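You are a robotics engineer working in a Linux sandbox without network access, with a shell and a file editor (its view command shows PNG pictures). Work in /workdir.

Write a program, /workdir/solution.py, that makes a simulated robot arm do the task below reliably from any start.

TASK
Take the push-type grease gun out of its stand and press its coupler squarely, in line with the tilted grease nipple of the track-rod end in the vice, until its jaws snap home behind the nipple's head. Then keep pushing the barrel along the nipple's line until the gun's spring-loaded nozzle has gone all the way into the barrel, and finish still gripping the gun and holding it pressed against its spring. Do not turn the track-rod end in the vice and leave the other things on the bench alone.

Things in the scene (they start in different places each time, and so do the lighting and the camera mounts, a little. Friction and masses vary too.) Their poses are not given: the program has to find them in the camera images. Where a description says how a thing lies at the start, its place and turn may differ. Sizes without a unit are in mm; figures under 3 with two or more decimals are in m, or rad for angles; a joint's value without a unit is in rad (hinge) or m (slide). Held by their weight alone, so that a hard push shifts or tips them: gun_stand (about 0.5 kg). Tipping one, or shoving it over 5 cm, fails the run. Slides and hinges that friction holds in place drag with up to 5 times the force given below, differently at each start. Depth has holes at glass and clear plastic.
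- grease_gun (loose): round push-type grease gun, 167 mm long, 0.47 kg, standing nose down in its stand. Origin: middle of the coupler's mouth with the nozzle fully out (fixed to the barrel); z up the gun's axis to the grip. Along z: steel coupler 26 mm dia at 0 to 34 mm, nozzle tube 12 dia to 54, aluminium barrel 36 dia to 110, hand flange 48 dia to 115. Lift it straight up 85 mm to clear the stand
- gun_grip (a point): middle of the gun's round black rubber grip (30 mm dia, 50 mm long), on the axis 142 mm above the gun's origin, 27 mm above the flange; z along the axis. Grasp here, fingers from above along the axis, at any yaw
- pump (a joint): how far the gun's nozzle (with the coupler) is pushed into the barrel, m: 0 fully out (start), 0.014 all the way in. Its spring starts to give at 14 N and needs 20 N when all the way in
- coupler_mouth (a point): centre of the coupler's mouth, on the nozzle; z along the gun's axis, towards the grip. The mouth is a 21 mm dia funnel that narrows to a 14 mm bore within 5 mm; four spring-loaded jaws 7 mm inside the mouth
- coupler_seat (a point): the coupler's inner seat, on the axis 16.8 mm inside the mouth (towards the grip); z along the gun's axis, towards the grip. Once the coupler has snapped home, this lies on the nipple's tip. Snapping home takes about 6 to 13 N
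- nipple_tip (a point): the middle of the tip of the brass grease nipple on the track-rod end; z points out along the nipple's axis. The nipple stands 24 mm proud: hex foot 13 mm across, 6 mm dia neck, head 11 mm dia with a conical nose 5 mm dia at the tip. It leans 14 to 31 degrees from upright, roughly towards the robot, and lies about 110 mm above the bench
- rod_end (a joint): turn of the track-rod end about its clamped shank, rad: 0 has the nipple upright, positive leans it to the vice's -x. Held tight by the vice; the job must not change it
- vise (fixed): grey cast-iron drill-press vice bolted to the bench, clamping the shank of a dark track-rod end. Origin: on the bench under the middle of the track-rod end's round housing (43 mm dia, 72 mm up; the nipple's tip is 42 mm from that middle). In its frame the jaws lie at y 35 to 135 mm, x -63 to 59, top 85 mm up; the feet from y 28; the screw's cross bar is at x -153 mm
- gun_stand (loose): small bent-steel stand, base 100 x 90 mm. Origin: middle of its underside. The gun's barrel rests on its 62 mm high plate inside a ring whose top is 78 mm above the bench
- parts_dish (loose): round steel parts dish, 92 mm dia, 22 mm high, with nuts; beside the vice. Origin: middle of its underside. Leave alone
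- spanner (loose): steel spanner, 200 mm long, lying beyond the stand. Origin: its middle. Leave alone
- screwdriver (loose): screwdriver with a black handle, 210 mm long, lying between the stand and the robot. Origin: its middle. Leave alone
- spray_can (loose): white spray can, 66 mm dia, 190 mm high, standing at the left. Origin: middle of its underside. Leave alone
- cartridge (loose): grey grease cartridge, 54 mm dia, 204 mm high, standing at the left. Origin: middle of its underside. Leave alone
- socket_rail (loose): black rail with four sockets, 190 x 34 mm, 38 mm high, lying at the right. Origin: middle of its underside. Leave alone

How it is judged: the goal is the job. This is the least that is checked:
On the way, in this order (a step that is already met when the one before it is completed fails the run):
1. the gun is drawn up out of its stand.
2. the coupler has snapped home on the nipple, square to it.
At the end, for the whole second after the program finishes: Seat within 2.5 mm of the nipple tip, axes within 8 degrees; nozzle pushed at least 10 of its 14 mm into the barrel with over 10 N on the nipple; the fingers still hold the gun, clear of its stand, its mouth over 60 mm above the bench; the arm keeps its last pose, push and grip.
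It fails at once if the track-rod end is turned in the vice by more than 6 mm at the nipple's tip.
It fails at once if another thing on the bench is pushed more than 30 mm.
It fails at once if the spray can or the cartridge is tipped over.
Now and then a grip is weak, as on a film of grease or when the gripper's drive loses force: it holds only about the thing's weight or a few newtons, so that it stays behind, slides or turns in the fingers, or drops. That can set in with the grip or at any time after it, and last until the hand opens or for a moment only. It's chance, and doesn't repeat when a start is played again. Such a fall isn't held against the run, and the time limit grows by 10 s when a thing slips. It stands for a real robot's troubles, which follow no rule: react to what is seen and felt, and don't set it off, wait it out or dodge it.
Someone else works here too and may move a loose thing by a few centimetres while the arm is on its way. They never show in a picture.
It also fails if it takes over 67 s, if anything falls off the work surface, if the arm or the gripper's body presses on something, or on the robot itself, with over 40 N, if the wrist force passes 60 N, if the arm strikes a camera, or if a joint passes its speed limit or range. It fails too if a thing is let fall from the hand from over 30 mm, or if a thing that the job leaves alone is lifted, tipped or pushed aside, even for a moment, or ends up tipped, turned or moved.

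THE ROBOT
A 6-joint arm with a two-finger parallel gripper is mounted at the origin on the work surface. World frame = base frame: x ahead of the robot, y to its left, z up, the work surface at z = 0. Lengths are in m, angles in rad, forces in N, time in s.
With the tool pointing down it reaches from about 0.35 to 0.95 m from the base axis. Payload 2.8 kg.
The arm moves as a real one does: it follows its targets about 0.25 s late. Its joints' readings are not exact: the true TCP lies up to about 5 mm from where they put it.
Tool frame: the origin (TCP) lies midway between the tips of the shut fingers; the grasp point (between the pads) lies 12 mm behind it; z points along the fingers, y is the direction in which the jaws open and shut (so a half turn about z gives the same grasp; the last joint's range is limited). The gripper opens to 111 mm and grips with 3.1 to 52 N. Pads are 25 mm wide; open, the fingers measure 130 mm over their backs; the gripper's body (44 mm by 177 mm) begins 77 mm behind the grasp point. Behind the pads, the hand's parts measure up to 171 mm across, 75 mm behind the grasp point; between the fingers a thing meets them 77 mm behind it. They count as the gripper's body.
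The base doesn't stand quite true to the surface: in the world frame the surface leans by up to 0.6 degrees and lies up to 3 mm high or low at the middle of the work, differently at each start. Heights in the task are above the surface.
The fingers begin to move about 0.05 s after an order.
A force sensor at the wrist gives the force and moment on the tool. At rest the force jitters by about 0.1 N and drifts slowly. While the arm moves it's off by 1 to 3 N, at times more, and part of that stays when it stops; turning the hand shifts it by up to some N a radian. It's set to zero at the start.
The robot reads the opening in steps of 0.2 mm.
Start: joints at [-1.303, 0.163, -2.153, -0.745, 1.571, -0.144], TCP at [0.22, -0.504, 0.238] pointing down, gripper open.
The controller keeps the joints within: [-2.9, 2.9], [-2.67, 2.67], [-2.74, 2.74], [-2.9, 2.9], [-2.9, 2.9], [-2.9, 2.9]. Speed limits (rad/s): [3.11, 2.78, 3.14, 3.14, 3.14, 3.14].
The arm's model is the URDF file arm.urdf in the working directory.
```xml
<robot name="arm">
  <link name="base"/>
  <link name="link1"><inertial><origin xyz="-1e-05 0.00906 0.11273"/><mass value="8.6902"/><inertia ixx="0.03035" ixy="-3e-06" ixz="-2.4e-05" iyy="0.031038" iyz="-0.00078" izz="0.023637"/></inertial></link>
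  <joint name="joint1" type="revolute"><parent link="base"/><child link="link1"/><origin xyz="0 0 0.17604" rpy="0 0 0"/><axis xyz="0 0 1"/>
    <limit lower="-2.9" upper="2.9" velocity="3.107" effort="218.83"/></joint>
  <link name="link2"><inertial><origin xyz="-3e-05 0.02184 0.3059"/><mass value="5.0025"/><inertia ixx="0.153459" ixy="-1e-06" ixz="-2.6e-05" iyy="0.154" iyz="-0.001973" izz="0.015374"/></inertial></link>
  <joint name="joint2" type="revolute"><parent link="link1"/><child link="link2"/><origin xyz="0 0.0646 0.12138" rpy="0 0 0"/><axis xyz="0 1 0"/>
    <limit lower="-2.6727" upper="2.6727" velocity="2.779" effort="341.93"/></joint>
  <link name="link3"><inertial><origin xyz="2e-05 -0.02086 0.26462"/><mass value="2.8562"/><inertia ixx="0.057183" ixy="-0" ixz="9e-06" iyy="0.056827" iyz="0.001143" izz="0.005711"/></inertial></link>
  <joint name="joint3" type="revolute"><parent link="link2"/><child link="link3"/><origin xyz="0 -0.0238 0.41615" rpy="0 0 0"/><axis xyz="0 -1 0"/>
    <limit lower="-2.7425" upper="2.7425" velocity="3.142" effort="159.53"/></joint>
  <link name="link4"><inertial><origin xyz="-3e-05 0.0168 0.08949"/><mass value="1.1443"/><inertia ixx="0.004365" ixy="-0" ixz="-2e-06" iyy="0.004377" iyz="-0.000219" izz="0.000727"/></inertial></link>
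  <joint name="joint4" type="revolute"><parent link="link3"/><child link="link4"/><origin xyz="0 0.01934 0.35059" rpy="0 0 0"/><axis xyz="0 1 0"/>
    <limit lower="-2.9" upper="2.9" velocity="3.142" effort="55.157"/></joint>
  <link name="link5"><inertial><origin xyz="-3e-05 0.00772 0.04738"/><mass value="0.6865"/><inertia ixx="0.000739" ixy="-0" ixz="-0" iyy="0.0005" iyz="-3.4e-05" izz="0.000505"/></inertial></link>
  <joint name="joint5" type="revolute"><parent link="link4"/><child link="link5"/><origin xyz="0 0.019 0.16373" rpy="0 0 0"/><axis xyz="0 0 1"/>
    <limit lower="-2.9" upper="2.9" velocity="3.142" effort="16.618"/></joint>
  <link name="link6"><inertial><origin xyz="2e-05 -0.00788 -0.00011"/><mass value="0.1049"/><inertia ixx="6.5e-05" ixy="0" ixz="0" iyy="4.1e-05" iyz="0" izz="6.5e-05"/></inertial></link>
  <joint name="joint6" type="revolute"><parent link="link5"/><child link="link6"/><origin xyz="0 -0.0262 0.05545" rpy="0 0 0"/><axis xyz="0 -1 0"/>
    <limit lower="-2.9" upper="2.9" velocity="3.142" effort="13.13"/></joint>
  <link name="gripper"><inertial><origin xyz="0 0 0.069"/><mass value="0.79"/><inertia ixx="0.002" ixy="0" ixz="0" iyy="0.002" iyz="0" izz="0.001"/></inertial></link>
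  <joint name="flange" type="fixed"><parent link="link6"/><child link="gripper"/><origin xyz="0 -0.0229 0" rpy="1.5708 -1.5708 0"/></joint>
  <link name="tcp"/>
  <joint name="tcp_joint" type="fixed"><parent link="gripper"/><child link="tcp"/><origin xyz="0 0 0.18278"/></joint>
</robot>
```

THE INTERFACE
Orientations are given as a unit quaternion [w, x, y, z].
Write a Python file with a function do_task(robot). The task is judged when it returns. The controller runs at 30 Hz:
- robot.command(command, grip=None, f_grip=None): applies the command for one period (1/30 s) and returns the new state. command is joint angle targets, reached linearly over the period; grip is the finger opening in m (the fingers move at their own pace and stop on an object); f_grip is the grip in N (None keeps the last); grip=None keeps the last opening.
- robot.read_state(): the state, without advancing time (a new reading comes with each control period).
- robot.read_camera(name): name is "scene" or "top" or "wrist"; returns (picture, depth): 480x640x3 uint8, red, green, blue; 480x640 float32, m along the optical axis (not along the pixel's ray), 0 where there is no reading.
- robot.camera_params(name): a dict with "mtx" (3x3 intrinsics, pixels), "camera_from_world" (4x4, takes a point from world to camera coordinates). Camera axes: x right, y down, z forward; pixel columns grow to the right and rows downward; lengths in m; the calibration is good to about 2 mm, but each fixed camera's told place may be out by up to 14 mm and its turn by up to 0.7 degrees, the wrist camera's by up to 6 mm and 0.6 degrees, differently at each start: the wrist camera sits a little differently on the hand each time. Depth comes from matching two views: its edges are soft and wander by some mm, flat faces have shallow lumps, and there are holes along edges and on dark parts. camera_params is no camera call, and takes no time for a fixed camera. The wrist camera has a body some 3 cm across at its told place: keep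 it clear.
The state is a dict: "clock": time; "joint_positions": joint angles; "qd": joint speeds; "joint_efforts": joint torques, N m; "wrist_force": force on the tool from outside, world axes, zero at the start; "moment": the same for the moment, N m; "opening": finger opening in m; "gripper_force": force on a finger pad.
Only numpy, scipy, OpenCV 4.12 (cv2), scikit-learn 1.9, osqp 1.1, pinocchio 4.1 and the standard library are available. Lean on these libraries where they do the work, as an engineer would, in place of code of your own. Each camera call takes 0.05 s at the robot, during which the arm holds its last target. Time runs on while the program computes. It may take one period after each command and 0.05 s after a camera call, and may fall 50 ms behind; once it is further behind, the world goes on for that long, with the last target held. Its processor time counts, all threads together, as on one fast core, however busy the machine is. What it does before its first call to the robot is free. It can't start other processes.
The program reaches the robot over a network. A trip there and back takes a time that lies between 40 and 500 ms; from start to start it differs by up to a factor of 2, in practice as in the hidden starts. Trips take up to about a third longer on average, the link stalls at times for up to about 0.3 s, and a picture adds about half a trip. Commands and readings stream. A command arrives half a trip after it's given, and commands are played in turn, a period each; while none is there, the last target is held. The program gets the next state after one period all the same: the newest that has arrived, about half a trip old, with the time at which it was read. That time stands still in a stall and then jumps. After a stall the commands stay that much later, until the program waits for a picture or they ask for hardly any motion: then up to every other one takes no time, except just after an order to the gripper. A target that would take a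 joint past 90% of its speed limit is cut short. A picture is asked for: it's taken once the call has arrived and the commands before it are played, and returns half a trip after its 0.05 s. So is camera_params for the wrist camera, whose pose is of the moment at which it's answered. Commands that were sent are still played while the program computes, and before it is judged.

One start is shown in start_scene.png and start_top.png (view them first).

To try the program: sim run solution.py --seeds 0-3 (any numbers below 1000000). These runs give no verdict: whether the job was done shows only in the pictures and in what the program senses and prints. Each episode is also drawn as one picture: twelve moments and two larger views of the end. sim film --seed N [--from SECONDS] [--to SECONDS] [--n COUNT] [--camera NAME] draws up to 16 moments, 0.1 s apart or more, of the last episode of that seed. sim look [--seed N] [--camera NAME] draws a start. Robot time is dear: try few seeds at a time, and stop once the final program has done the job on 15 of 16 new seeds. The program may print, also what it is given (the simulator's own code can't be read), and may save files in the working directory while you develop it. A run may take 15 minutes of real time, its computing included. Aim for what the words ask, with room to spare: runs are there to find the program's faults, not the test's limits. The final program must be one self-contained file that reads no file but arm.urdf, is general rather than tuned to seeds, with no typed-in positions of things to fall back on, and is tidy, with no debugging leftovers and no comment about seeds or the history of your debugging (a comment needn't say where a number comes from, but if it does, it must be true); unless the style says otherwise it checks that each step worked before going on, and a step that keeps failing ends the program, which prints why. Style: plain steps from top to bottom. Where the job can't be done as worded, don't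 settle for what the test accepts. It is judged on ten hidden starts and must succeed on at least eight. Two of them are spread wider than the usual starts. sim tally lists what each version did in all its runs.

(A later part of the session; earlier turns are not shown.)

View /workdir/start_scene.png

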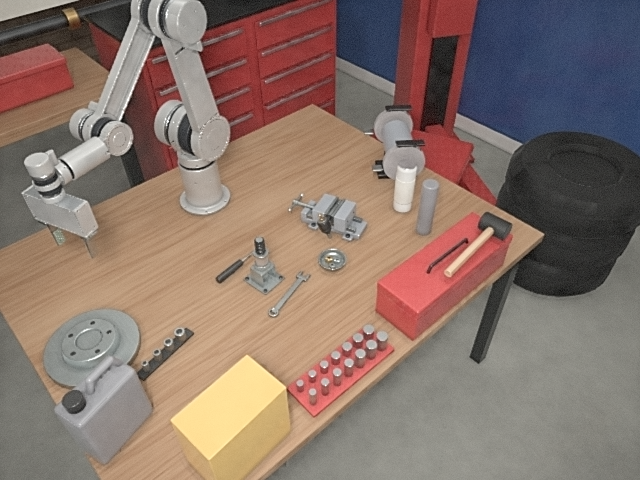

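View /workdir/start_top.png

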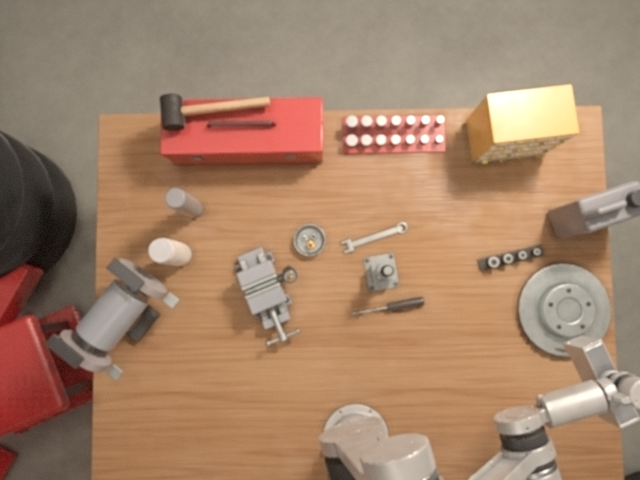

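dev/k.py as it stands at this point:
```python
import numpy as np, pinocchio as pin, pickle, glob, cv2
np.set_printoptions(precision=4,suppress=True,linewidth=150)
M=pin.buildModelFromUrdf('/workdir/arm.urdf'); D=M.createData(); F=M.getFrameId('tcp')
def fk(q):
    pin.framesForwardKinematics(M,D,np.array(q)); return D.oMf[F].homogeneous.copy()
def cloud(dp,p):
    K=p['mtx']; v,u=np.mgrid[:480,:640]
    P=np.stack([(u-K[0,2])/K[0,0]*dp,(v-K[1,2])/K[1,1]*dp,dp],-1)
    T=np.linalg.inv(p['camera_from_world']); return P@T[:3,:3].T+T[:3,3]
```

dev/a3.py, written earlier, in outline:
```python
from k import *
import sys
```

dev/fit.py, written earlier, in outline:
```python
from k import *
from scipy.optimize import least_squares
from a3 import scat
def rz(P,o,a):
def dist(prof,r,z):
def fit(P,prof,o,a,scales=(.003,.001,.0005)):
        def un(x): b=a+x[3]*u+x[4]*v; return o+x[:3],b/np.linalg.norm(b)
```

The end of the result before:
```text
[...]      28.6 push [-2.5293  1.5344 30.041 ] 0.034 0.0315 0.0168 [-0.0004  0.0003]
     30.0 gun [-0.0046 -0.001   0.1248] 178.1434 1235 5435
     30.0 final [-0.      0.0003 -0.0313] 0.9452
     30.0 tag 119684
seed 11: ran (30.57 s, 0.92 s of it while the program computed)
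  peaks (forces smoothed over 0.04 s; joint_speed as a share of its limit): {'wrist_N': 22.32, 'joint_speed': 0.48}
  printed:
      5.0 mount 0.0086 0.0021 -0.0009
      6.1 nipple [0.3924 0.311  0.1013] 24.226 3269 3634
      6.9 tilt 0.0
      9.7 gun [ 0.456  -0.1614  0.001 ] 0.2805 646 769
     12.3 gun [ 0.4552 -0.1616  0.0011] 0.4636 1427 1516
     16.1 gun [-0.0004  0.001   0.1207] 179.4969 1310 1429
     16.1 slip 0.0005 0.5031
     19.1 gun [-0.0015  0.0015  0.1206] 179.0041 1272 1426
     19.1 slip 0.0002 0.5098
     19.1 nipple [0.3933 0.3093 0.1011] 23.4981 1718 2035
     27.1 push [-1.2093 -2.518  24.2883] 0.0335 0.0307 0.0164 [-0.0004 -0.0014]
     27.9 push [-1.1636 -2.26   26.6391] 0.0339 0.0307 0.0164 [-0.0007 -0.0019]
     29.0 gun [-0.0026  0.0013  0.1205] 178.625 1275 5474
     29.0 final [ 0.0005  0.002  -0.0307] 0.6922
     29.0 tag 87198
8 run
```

```bash
cd /workdir/dev; cat > a6.py <<'E'
from k import *
import sys
np.set_printoptions(precision=2)
d=pickle.load(open('r_%s.pkl'%sys.argv[1],'rb')); t0,t1,st=float(sys.argv[2]),float(sys.argv[3]),int(sys.argv[4])
for q,k,s in d['log'][::st]:
    if t0<s['clock']<t1:
        T=fk(q); M_=fk(s['joint_positions']); R=T[:3,:3]; m=np.array([0,0,.12,1])
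        print('%.2f'%s['clock'],T[:3,3]*1e3,((M_-T)@m)[:3]@R*1e3,(s['joint_positions']-q)*1e3,s['wrist_force']@R,s['moment']@R,'%.1f %.1f'%(s['opening']*1e3,s['gripper_force']))
E
echo s4; python a6.py 79878 22 35 9; echo s6; python a6.py 40288 16.5 19.6 3;  echo s10; python a6.py 119684 13.5 17 3; echo s7; python a6.py 66077 22 27 6
```

```text
s4
22.40 [527.99 260.39 219.68] [ 0.   -0.68 -1.47] [ 1.7  -2.96 -0.05  1.68 -0.54  0.69] [-0.72 -0.12  4.41] [-0.03 -0.69 -0.  ] 29.2 50.0
22.71 [528.73 260.09 217.73] [ 0.03  0.12 -2.42] [ 1.45 -7.51 -0.07  8.16 -0.85  1.49] [-1.01  0.14  4.47] [-0.03 -0.7  -0.01] 29.2 50.0
23.00 [529.46 259.78 215.79] [ 0.45  0.01 -4.59] [  2.3  -13.63  -0.11  13.59  -1.18   2.32] [-1.07  0.02  4.21] [-0.03 -0.66 -0.02] 29.2 50.0
23.31 [530.19 259.47 213.85] [ 0.2   0.24 -4.39] [  2.42 -13.61  -0.26  14.39  -1.49   2.44] [-1.18  0.12  4.33] [-0.05 -0.72 -0.02] 29.2 50.0
23.61 [530.92 259.14 211.9 ] [ 0.36  0.27 -4.58] [  2.47 -14.06  -0.33  14.55  -1.83   2.48] [-1.33  0.34  4.6 ] [-0.03 -0.71 -0.  ] 29.2 50.0
23.91 [531.65 258.81 209.96] [ 0.11  0.13 -4.55] [  2.51 -14.07  -0.49  14.53  -1.15   2.52] [-0.97  0.18  4.6 ] [-0.04 -0.71 -0.01] 29.2 50.0
24.19 [532.38 258.49 208.02] [-0.11  0.05 -4.64] [  2.58 -14.45  -0.73  14.81  -0.61   2.59] [-0.91  0.03  4.48] [-0.04 -0.7  -0.02] 29.2 50.0
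24.51 [533.12 258.17 206.08] [ 0.59 -0.34 -4.82] [  2.47 -14.14   0.27  14.34  -0.94   2.49] [-1.46  0.02  4.63] [-0.04 -0.71 -0.01] 29.2 50.0
24.80 [533.86 257.87 204.14] [ 0.67 -0.16 -4.87] [  2.44 -14.37  -0.05  14.24  -1.35   2.49] [-0.47  0.53  3.76] [-0.19 -0.53 -0.01] 29.2 50.0
25.09 [534.65 257.45 202.24] [ 0.78 -0.41 -5.22] [  2.71 -14.76  -0.36  13.36  -1.29   2.76] [ 0.43  1.39 -1.05] [-0.34 -0.24  0.  ] 29.2 50.0
25.38 [535.42 257.01 200.32] [ 0.29 -0.63 -5.35] [  3.3  -15.19  -0.64  13.97  -0.85   3.08] [-0.65  2.37 -7.96] [-0.67 -0.52 -0.  ] 29.2 50.0
25.70 [536.17 256.59 198.41] [-1.05  0.33 -3.86] [  2.78 -13.64  -1.    16.39  -0.32   2.95] [ 2.08 -2.53 11.05] [ 0.79  0.21 -0.01] 29.2 50.0
26.01 [537.18 256.34 196.56] [-0.83  0.41 -4.15] [  2.56 -13.8   -2.28  13.74  -0.27   2.8 ] [ 1.31 -1.61  7.28] [ 0.44  0.02 -0.  ] 29.2 50.0
26.31 [538.01 255.98 194.66] [ 0.91 -0.96 -5.79] [  3.15 -15.15  -1.24  10.98  -0.83   2.75] [-0.79  2.68 -9.08] [-0.77 -0.53  0.  ] 29.2 50.0
26.60 [538.61 255.43 192.71] [ 1.57 -1.63 -6.27] [  3.57 -15.53   0.13  11.55  -1.24   2.94] [ -0.99   3.25 -11.46] [-1.   -0.65  0.  ] 29.2 50.0
26.90 [539.21 254.86 190.75] [ 1.9  -1.95 -6.36] [  3.82 -15.43   1.12  12.19  -1.65   3.14] [ -1.64   3.26 -12.72] [-0.95 -0.72 -0.01] 29.2 50.0
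27.21 [539.79 254.35 188.78] [ 2.19 -2.1  -6.49] [  3.89 -15.38   1.36  11.8   -1.97   3.02] [ -1.41   2.23 -13.39] [-0.78 -0.78 -0.01] 29.2 50.0
27.50 [540.4  253.89 186.81] [ 2.36 -2.29 -6.73] [  3.91 -15.75   1.3   11.46  -1.77   2.9 ] [ -1.31   2.35 -14.07] [-0.67 -0.79 -0.01] 29.2 50.0
27.80 [541.01 253.43 184.84] [ 2.45 -2.47 -6.89] [  3.92 -15.91   1.17  10.92  -1.49   2.8 ] [ -1.6    1.88 -15.  ] [-0.54 -0.79 -0.01] 29.2 50.0
28.11 [541.21 253.28 184.18] [ 2.38 -2.48 -5.58] [  3.14 -11.59   1.08   5.8   -0.99   1.91] [ -1.53   1.32 -15.59] [-0.38 -0.73 -0.01] 29.2 50.0
28.41 [541.21 253.28 184.18] [ 2.32 -2.46 -3.65] [ 2.   -5.32  1.13 -1.34 -0.42  0.66] [ -0.78   0.87 -16.82] [-0.18 -0.66 -0.02] 29.2 50.0
29.09 [540.91 252.8  183.74] [ 2.85 -3.23 -3.11] [ 2.02 -2.95  3.57 -1.91 -0.47  0.57] [ -1.79   2.73 -20.12] [-0.7  -0.86 -0.01] 29.2 50.0
29.42 [540.91 252.8  183.74] [ 3.01 -3.32 -3.15] [ 1.98 -2.66  3.54 -2.85 -0.51  0.37] [ -1.83   3.32 -18.54] [-0.9  -0.89 -0.  ] 29.2 50.0
30.14 [540.5  252.07 183.13] [ 3.55 -4.36 -3.66] [ 2.92 -3.15  5.87 -0.78 -0.85  0.92] [ -2.19   4.22 -18.96] [-1.11 -0.93 -0.01] 29.2 50.0
30.85 [539.94 251.64 182.46] [ 5.28 -4.97 -4.1 ] [ 1.86 -3.28  8.14 -0.96 -0.75  0.52] [ -3.38   2.92 -19.69] [-0.81 -1.25 -0.01] 29.2 50.0
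31.16 [539.94 251.64 182.46] [ 5.3  -4.96 -4.1 ] [ 1.83 -3.26  8.12 -1.05 -0.74  0.5 ] [ -3.25   2.92 -19.54] [-0.8  -1.25 -0.02] 29.2 50.0
31.86 [539.26 251.06 181.74] [ 6.56 -6.02 -4.57] [ 1.93 -3.26 10.94 -0.16 -0.95  0.35] [ -3.67   4.07 -20.09] [-1.09 -1.37 -0.02] 29.2 50.0
32.16 [539.26 251.06 181.74] [ 6.58 -6.02 -4.57] [ 1.91 -3.25 10.95 -0.21 -0.95  0.35] [ -3.71   4.07 -20.02] [-1.08 -1.37 -0.02] 29.2 50.0
32.87 [538.48 250.23 180.83] [ 7.71 -7.49 -5.24] [ 2.75 -3.57 14.37  1.73 -1.3   1.19] [ -4.14   5.51 -19.44] [-1.52 -1.49 -0.01] 29.2 50.0
33.17 [538.48 250.23 180.83] [ 7.72 -7.49 -5.25] [ 2.75 -3.56 14.38  1.7  -1.31  1.2 ] [ -4.14   5.47 -19.44] [-1.53 -1.47 -0.01] 29.2 50.0
33.89 [538.48 250.23 180.83] [ 7.17 -7.25 -5.22] [ 2.77 -2.16 10.98 -5.24 -0.75 -0.13] [ -3.04   3.14 -21.37] [-0.86 -1.22 -0.01] 29.2 50.0
34.18 [538.48 250.23 180.83] [ 7.17 -7.26 -5.23] [ 2.79 -2.15 10.97 -5.3  -0.75 -0.16] [ -3.08   3.17 -21.42] [-0.84 -1.21 -0.01] 29.2 50.0
s6
17.03 [ 552.27 -126.7   252.29] [0.02 0.94 0.1 ] [-1.56  0.58  1.14  1.52 -0.14 -1.86] [-1.59  0.7   5.52] [-0.01 -0.04  0.04] 29.2 50.0
17.05 [ 552.85 -119.45  252.48] [0.46 7.96 0.29] [-14.36   3.63   8.51  11.     0.59 -12.44] [-1.64  0.6   5.36] [-0.01 -0.05  0.04] 29.2 50.0
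17.23 [ 553.82 -102.64  252.92] [ 1.71 24.16  0.87] [-44.09  10.64  25.52  33.05   2.54 -37.06] [-1.75  0.48  5.39] [-0.01 -0.05  0.03] 29.2 50.0
17.33 [554.32 -75.26 253.64] [ 4.39 50.46  2.15] [-93.03  21.63  52.93  69.02   6.36 -77.61] [-1.85  0.39  5.4 ] [-0.02 -0.03  0.03] 29.2 50.0
17.43 [552.85 -38.33 254.62] [ 9.29 85.8   4.45] [-160.21   35.58   89.49  117.9    12.85 -133.15] [-2.04  0.13  8.54] [-0.02 -0.02  0.05] 29.2 50.0
17.53 [547.84   5.45 255.81] [ 16.92 127.51   8.13] [-242.03   50.81  132.05  176.34   22.75 -200.76] [-1.87  0.17  5.17] [-0.02 -0.04  0.04] 29.2 50.0
17.62 [538.41  52.34 257.11] [ 27.36 172.14  13.15] [-333.13   65.5   177.03  239.98   36.26 -274.1 ] [-2.51  0.15  5.67] [-0.01 -0.04  0.04] 29.2 50.0
17.73 [524.82  98.21 258.42] [ 41.09 212.22  17.83] [-419.88   75.74  219.84  301.56   52.7  -340.9 ] [-2.4   2.05  5.23] [-0.23 -0.09 -0.  ] 29.2 50.0
17.82 [508.62 139.38 259.66] [ 56.27 239.84  23.22] [-487.49   80.5   246.54  340.82   70.8  -395.72] [-2.37  1.91  4.6 ] [-0.23  0.   -0.02] 29.2 50.0
17.93 [492.18 173.11 260.71] [ 68.25 248.59  28.92] [-521.61   77.96  253.03  358.64   86.01 -423.79] [-2.18  3.59  6.14] [-0.17 -0.11  0.  ] 29.2 50.0
18.03 [478.03 197.96 261.53] [ 78.24 243.18  32.36] [-525.82   70.69  246.46  354.6    95.37 -426.27] [-1.89  0.26  5.52] [-0.14 -0.08 -0.  ] 29.2 50.0
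18.13 [468.06 213.74 262.06] [ 82.61 221.84  33.37] [-494.88   59.43  224.57  327.7    97.51 -400.13] [-0.4   2.64  5.45] [-0.08 -0.14  0.02] 29.2 50.0
18.23 [462.89 221.45 262.33] [ 79.93 187.88  31.52] [-432.8    46.28  190.97  282.19   91.6  -349.1 ] [-2.55  2.06  6.81] [ 0.01 -0.19  0.05] 29.2 50.0
18.34 [461.52 223.44 262.4 ] [ 69.48 143.43  26.62] [-342.66   32.19  147.64  220.72   77.73 -275.85] [-4.72  2.4   6.17] [ 0.09 -0.28  0.04] 29.2 50.0
18.43 [461.49 223.47 262.4 ] [ 56.99 106.36  21.26] [-262.78   21.93  111.67  168.3    63.2  -211.37] [-2.17 -0.55  4.69] [ 0.15 -0.38  0.05] 29.2 50.0
18.52 [461.49 223.47 262.4 ] [44.55 76.43 16.19] [-195.18   14.46   82.52  125.11   49.68 -157.11] [-2.96 -2.42  3.15] [ 0.16 -0.48  0.05] 29.2 50.0
18.63 [461.49 223.47 262.4 ] [27.82 42.78  9.6 ] [-115.18    6.97   49.55   75.52   32.42  -93.34] [-3.04 -0.22  4.73] [ 0.18 -0.59  0.04] 29.2 50.0
18.73 [461.49 223.47 262.4 ] [16.22 22.56  5.12] [-64.64   2.95  29.5   44.94  20.82 -53.24] [-2.68 -0.56  3.91] [ 0.16 -0.64  0.04] 29.2 50.0
18.83 [461.49 223.47 262.4 ] [ 8.45 10.08  2.1 ] [-32.05   0.68  16.77  25.16  12.67 -27.26] [-4.26 -1.6   4.1 ] [ 0.13 -0.68  0.03] 29.2 50.0
18.93 [461.49 223.47 262.4 ] [4.35 4.3  0.62] [-14.93  -0.09   8.87  12.63   6.47 -12.94] [-3.82 -0.02  4.2 ] [ 0.06 -0.64  0.05] 29.2 50.0
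19.02 [461.49 223.47 262.4 ] [2.31 2.17 0.28] [-7.79 -0.12  4.77  6.76  3.52 -6.3 ] [-3.55 -0.14  4.56] [ 0.01 -0.62  0.04] 29.2 50.0
s10
13.53 [597.98 107.2  125.01] [ 0.02 -0.   -0.01] [ 0.01 -0.    0.01 -0.02 -0.01  0.  ] [ 0.29  1.06 -0.2 ] [-0.01 -0.01 -0.03] 95.6 0.0
13.64 [597.98 107.2  125.01] [-0.  0.  0.] [ 0.    0.   -0.   -0.01 -0.01  0.01] [ 0.3   1.16 -0.31] [-0.01 -0.01 -0.03] 82.4 0.0
13.74 [597.98 107.2  125.01] [ 0.    0.   -0.01] [-0.   -0.01 -0.01 -0.03 -0.   -0.  ] [ 0.21  1.17 -0.19] [ 0.   -0.   -0.03] 70.2 0.0
13.84 [597.98 107.2  125.01] [ 0.01  0.   -0.01] [ 0.   -0.02  0.   -0.   -0.01  0.  ] [ 0.27  1.2  -0.22] [-0.01  0.   -0.04] 58.0 0.0
13.93 [597.98 107.2  125.01] [-0.    0.01 -0.  ] [-0.01 -0.01 -0.    0.01  0.   -0.01] [ 0.28  1.2  -0.28] [-0.01  0.   -0.04] 46.6 0.0
14.04 [597.98 107.2  125.01] [ 0.    0.01 -0.01] [-0.01 -0.01 -0.01 -0.02 -0.01  0.  ] [ 0.22  1.23 -0.26] [-0.01  0.01 -0.02] 33.3 0.0
14.57 [597.98 107.2  125.25] [ 0.14 -0.35  0.19] [ 0.01  0.57 -0.12 -0.93  1.05  0.01] [-0.12  0.35 -1.11] [ 0.11 -0.11 -0.02] 29.4 49.4
14.68 [597.98 107.2  128.29] [ 0.18 -0.24  3.22] [ 0.03  7.69 -1.66 -9.59  1.03  0.  ] [-0.11  0.29 -1.19] [ 0.1  -0.12 -0.03] 29.4 49.4
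14.79 [597.98 107.2  136.49] [ 0.28  0.06 11.41] [  0.02  26.71  -6.19 -33.15   1.05   0.01] [-0.15  0.26 -1.13] [ 0.13 -0.11 -0.03] 29.4 49.4
14.88 [597.98 107.2  150.2 ] [ 0.45  0.58 25.11] [  0.01  57.73 -14.93 -72.91   1.05   0.01] [-0.09  0.36 -1.13] [ 0.11 -0.12 -0.03] 29.4 49.4
14.97 [597.98 107.2  168.22] [ 0.64  1.25 43.13] [   0.01   96.95  -28.59 -125.76    1.03    0.  ] [-0.09  0.32 -1.11] [ 0.12 -0.12 -0.02] 29.4 49.4
15.09 [597.98 107.2  188.42] [ 0.89  1.99 63.31] [   0.02  138.64  -46.71 -185.55    1.04   -0.  ] [-0.06  0.3  -1.21] [ 0.11 -0.12 -0.02] 29.4 49.4
15.16 [597.98 107.2  208.17] [ 1.14  2.73 83.03] [   0.02  176.88  -67.26 -244.37    1.04   -0.01] [-0.09  0.27 -1.09] [ 0.12 -0.11 -0.02] 29.4 49.4
15.28 [597.98 107.2  224.96] [ 1.28  3.36 99.79] [  -0.01  207.25  -86.9  -294.25    1.04   -0.01] [0.5  0.4  0.51] [ 0.08  0.06 -0.05] 29.4 49.4
15.38 [597.98 107.2  236.89] [ -3.17   3.07 110.58] [   0.01  218.43 -102.16 -309.53    0.97    0.  ] [0.74 1.02 5.59] [-0.11  0.16 -0.04] 29.4 49.4
15.49 [597.98 107.2  243.24] [ -5.53   2.57 106.68] [  -0.01  201.81 -107.11 -293.93    0.97    0.01] [-0.12  0.42  5.45] [-0.04 -0.02 -0.04] 29.4 49.4
15.59 [597.98 107.2  244.98] [-3.94  2.3  92.  ] [  -0.01  170.15  -98.14 -257.44    0.98    0.02] [0.41 1.5  4.13] [-0.04  0.05 -0.02] 29.4 49.4
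15.68 [597.98 107.2  245.01] [-3.05  1.84 75.64] [   0.02  136.27  -85.25 -213.32    0.99   -0.  ] [-1.74  2.13  2.16] [-0.03  0.04 -0.02] 29.4 49.4
15.76 [597.98 107.2  245.01] [-2.76  1.43 62.74] [   0.02  110.06  -73.88 -176.93    0.98    0.01] [-0.07  2.18  3.37] [-0.04  0.02 -0.04] 29.4 49.4
15.89 [597.98 107.2  245.01] [-2.75  0.66 40.57] [  -0.     66.87  -51.08 -111.39    0.99    0.  ] [0.8  1.51 5.04] [-0.03  0.01 -0.03] 29.4 49.4
15.99 [597.98 107.2  245.01] [-2.46  0.18 25.58] [ -0.    39.65 -34.64 -69.43   0.99  -0.01] [-0.07  1.89  2.82] [-0.04  0.01 -0.03] 29.4 49.4
16.09 [597.98 107.2  245.01] [-2.18 -0.16 14.34] [  0.04  20.16 -21.7  -38.67   0.85   0.01] [0.43 0.53 2.67] [ 0.22 -0.02 -0.05] 29.4 35.6
16.18 [597.98 107.2  245.01] [-1.87 -0.28  8.38] [ -0.01  10.67 -13.4  -21.27   0.83   0.  ] [0.24 1.2  4.21] [ 0.08  0.01 -0.03] 29.2 50.0
16.29 [597.98 107.2  245.01] [-1.15 -0.27  4.11] [-0.05  4.98 -6.23 -8.99  0.76  0.  ] [0.6  1.34 4.55] [-0.06  0.02 -0.04] 29.2 50.0
s7
22.06 [373.11 -45.68 215.77] [-1.34  0.03 -3.55] [ -0.47 -16.87   4.47  21.34   0.05  -0.48] [-0.95 -0.21  4.95] [ 0.04 -0.14 -0.01] 29.2 50.0
22.27 [373.61 -45.79 214.46] [-1.29  0.02 -3.45] [ -0.45 -16.46   4.28  20.72   0.06  -0.47] [-1.04 -0.14  5.21] [ 0.02 -0.14 -0.02] 29.2 50.0
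22.47 [374.11 -45.92 213.16] [-1.28  0.29 -3.55] [ -0.47 -16.85   4.3   20.94  -0.69  -0.33] [-1.09  0.39  4.64] [-0.2  -0.16  0.01] 29.2 50.0
22.67 [374.59 -46.09 211.86] [-0.81  0.34 -3.92] [ -0.33 -17.12   4.6   20.34  -0.79  -0.11] [-3.72  0.96 -1.51] [-0.4  -0.74  0.04] 29.2 50.0
22.88 [375.05 -46.23 210.54] [-0.71  0.23 -3.96] [ -0.05 -17.07   4.61  20.12  -0.75  -0.18] [-6.72  0.13 -6.6 ] [-0.26 -1.28  0.01] 29.2 50.0
23.06 [375.51 -46.34 209.22] [-0.99  0.15 -3.85] [ -0.04 -17.45   4.64  21.27  -0.63  -0.29] [-1.76 -0.05  1.97] [-0.05 -0.17  0.01] 29.2 49.9
23.27 [376.04 -46.46 207.93] [-1.99  0.06 -2.89] [ -0.19 -16.43   3.55  21.73  -0.56  -0.44] [ 1.87 -0.33  9.45] [-0.03  0.53 -0.01] 29.2 49.9
23.48 [376.6  -46.62 206.66] [-1.98  0.07 -2.91] [ -0.28 -16.65   3.21  21.34  -0.49  -0.08] [ 2.38 -1.31 10.25] [ 0.2   0.69 -0.03] 29.2 49.9
23.68 [377.12 -46.75 205.36] [-1.24  0.28 -3.59] [ -0.41 -17.53   3.64  20.58  -0.68  -0.18] [-2.35  0.3   1.81] [-0.15 -0.44  0.02] 29.2 50.0
23.88 [377.55 -46.83 204.03] [ 0.35  0.49 -4.81] [ -0.55 -18.18   5.26  19.38  -0.61  -0.35] [-7.99 -0.88 -8.6 ] [ 0.14 -1.74 -0.03] 29.2 50.0
24.07 [377.94 -46.88 202.68] [ 0.46  0.57 -4.82] [ -0.75 -18.04   5.36  19.28  -0.58  -0.56] [-7.78 -0.57 -8.92] [ 0.15 -1.66 -0.03] 29.2 50.0
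24.27 [378.36 -46.94 201.34] [ 0.58  0.66 -4.95] [ -0.96 -18.34   5.65  19.76  -0.56  -0.79] [ -8.28  -1.44 -10.09] [ 0.26 -1.72 -0.05] 29.2 50.0
24.48 [378.77 -46.97 200.  ] [ 0.68  0.77 -4.94] [ -1.24 -18.19   5.57  19.36  -0.53  -1.1 ] [ -8.79  -1.11 -10.46] [ 0.34 -1.78 -0.05] 29.2 50.0
24.67 [379.17 -46.99 198.65] [ 0.75  0.88 -5.05] [ -1.54 -18.6    5.64  19.68  -0.5   -1.37] [ -9.16  -1.37 -11.09] [ 0.41 -1.81 -0.08] 29.2 50.0
24.88 [379.57 -47.03 197.31] [ 0.86  0.69 -5.08] [ -0.77 -18.44   5.62  19.21  -0.75  -0.86] [ -9.24   0.27 -11.73] [-0.14 -1.87  0.02] 29.2 50.0
25.07 [379.95 -47.15 195.96] [ 0.95  0.6  -5.14] [ -0.48 -18.55   5.63  19.13  -0.78  -0.86] [ -9.49   1.1  -12.13] [-0.28 -1.9   0.03] 29.2 49.9
25.26 [380.33 -47.3  194.62] [ 0.99  0.5  -5.31] [ -0.2  -19.21   5.78  19.73  -0.79  -0.17] [ -9.6    0.71 -13.15] [-0.31 -1.95  0.04] 29.2 49.9
25.48 [380.72 -47.44 193.28] [ 1.11  0.46 -5.26] [ -0.04 -18.81   5.61  18.92  -0.8   -0.15] [ -9.44   0.72 -13.47] [-0.3  -1.96  0.03] 29.2 49.9
25.68 [380.92 -47.51 192.61] [ 1.37  0.45 -4.63] [  0.02 -15.58   4.81  14.73  -0.78  -0.12] [ -9.82   0.54 -14.13] [-0.25 -2.    0.02] 29.2 49.9
25.87 [380.92 -47.51 192.61] [ 1.82  0.48 -3.39] [ 0.04 -9.23  3.35  6.74 -0.76 -0.15] [-10.22   0.18 -14.18] [-0.18 -2.04  0.02] 29.2 49.9
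26.07 [380.92 -47.51 192.61] [ 3.88  0.58 -3.48] [ 0.22 -4.02  3.2  -2.81 -0.58 -0.15] [-17.14  -1.72 -29.69] [ 0.39 -3.46 -0.07] 29.2 50.0
26.57 [380.92 -47.51 192.61] [ 4.56  0.6  -3.55] [ 0.4  -2.47  3.19 -5.8  -0.62 -0.16] [-19.47  -1.62 -32.95] [ 0.37 -4.02 -0.06] 29.2 50.0
26.77 [380.92 -47.51 192.61] [ 4.59  0.6  -3.57] [ 0.4  -2.45  3.21 -5.84 -0.59 -0.16] [-19.42  -1.64 -32.93] [ 0.37 -4.01 -0.05] 29.2 50.0
26.97 [380.92 -47.51 192.61] [ 4.59  0.61 -3.57] [ 0.39 -2.46  3.2  -5.87 -0.63 -0.16] [-19.48  -1.64 -32.88] [ 0.37 -4.01 -0.06] 29.2 50.0
```

```bash
cd /workdir/dev; cat > a7.py <<'E'
from k import *
from a3 import scat
from fit import smooth
rows=[]
for tag,g in [(66077,(0.4541,0.2713)),(64828,(.585,-.193))]:
    d=pickle.load(open('r_%s.pkl'%tag,'rb')); mount=np.linalg.inv(d['wrist']['camera_from_world']@fk(d['wq']['joint_positions']))
    n,im,dp,s=d['pics'][5]
    p=dict(mtx=d['wrist']['mtx'],camera_from_world=np.linalg.inv(fk(s['joint_positions'])@mount)); k=smooth(dp,.002); P=cloud(dp,p)[k]; col=im[k][:,::-1]
    k=(P[:,2]<.09)&(P[:,2]>.05)&(np.linalg.norm(P[:,:2]-g,axis=1)<.06); P=P[k]-np.r_[g,0]; col=np.where(P[:,2:]>.072,[[0,0,255]],[[255,0,0]])
    rows.append(np.hstack([cv2.resize(im[60:300,230:470,::-1],(600,600)),scat(P[:,0],P[:,1],col,.1,(0,0),600)]))
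cv2.imwrite('v.png',np.vstack(rows))
E
python a7.py
```

View /workdir/dev/v.png

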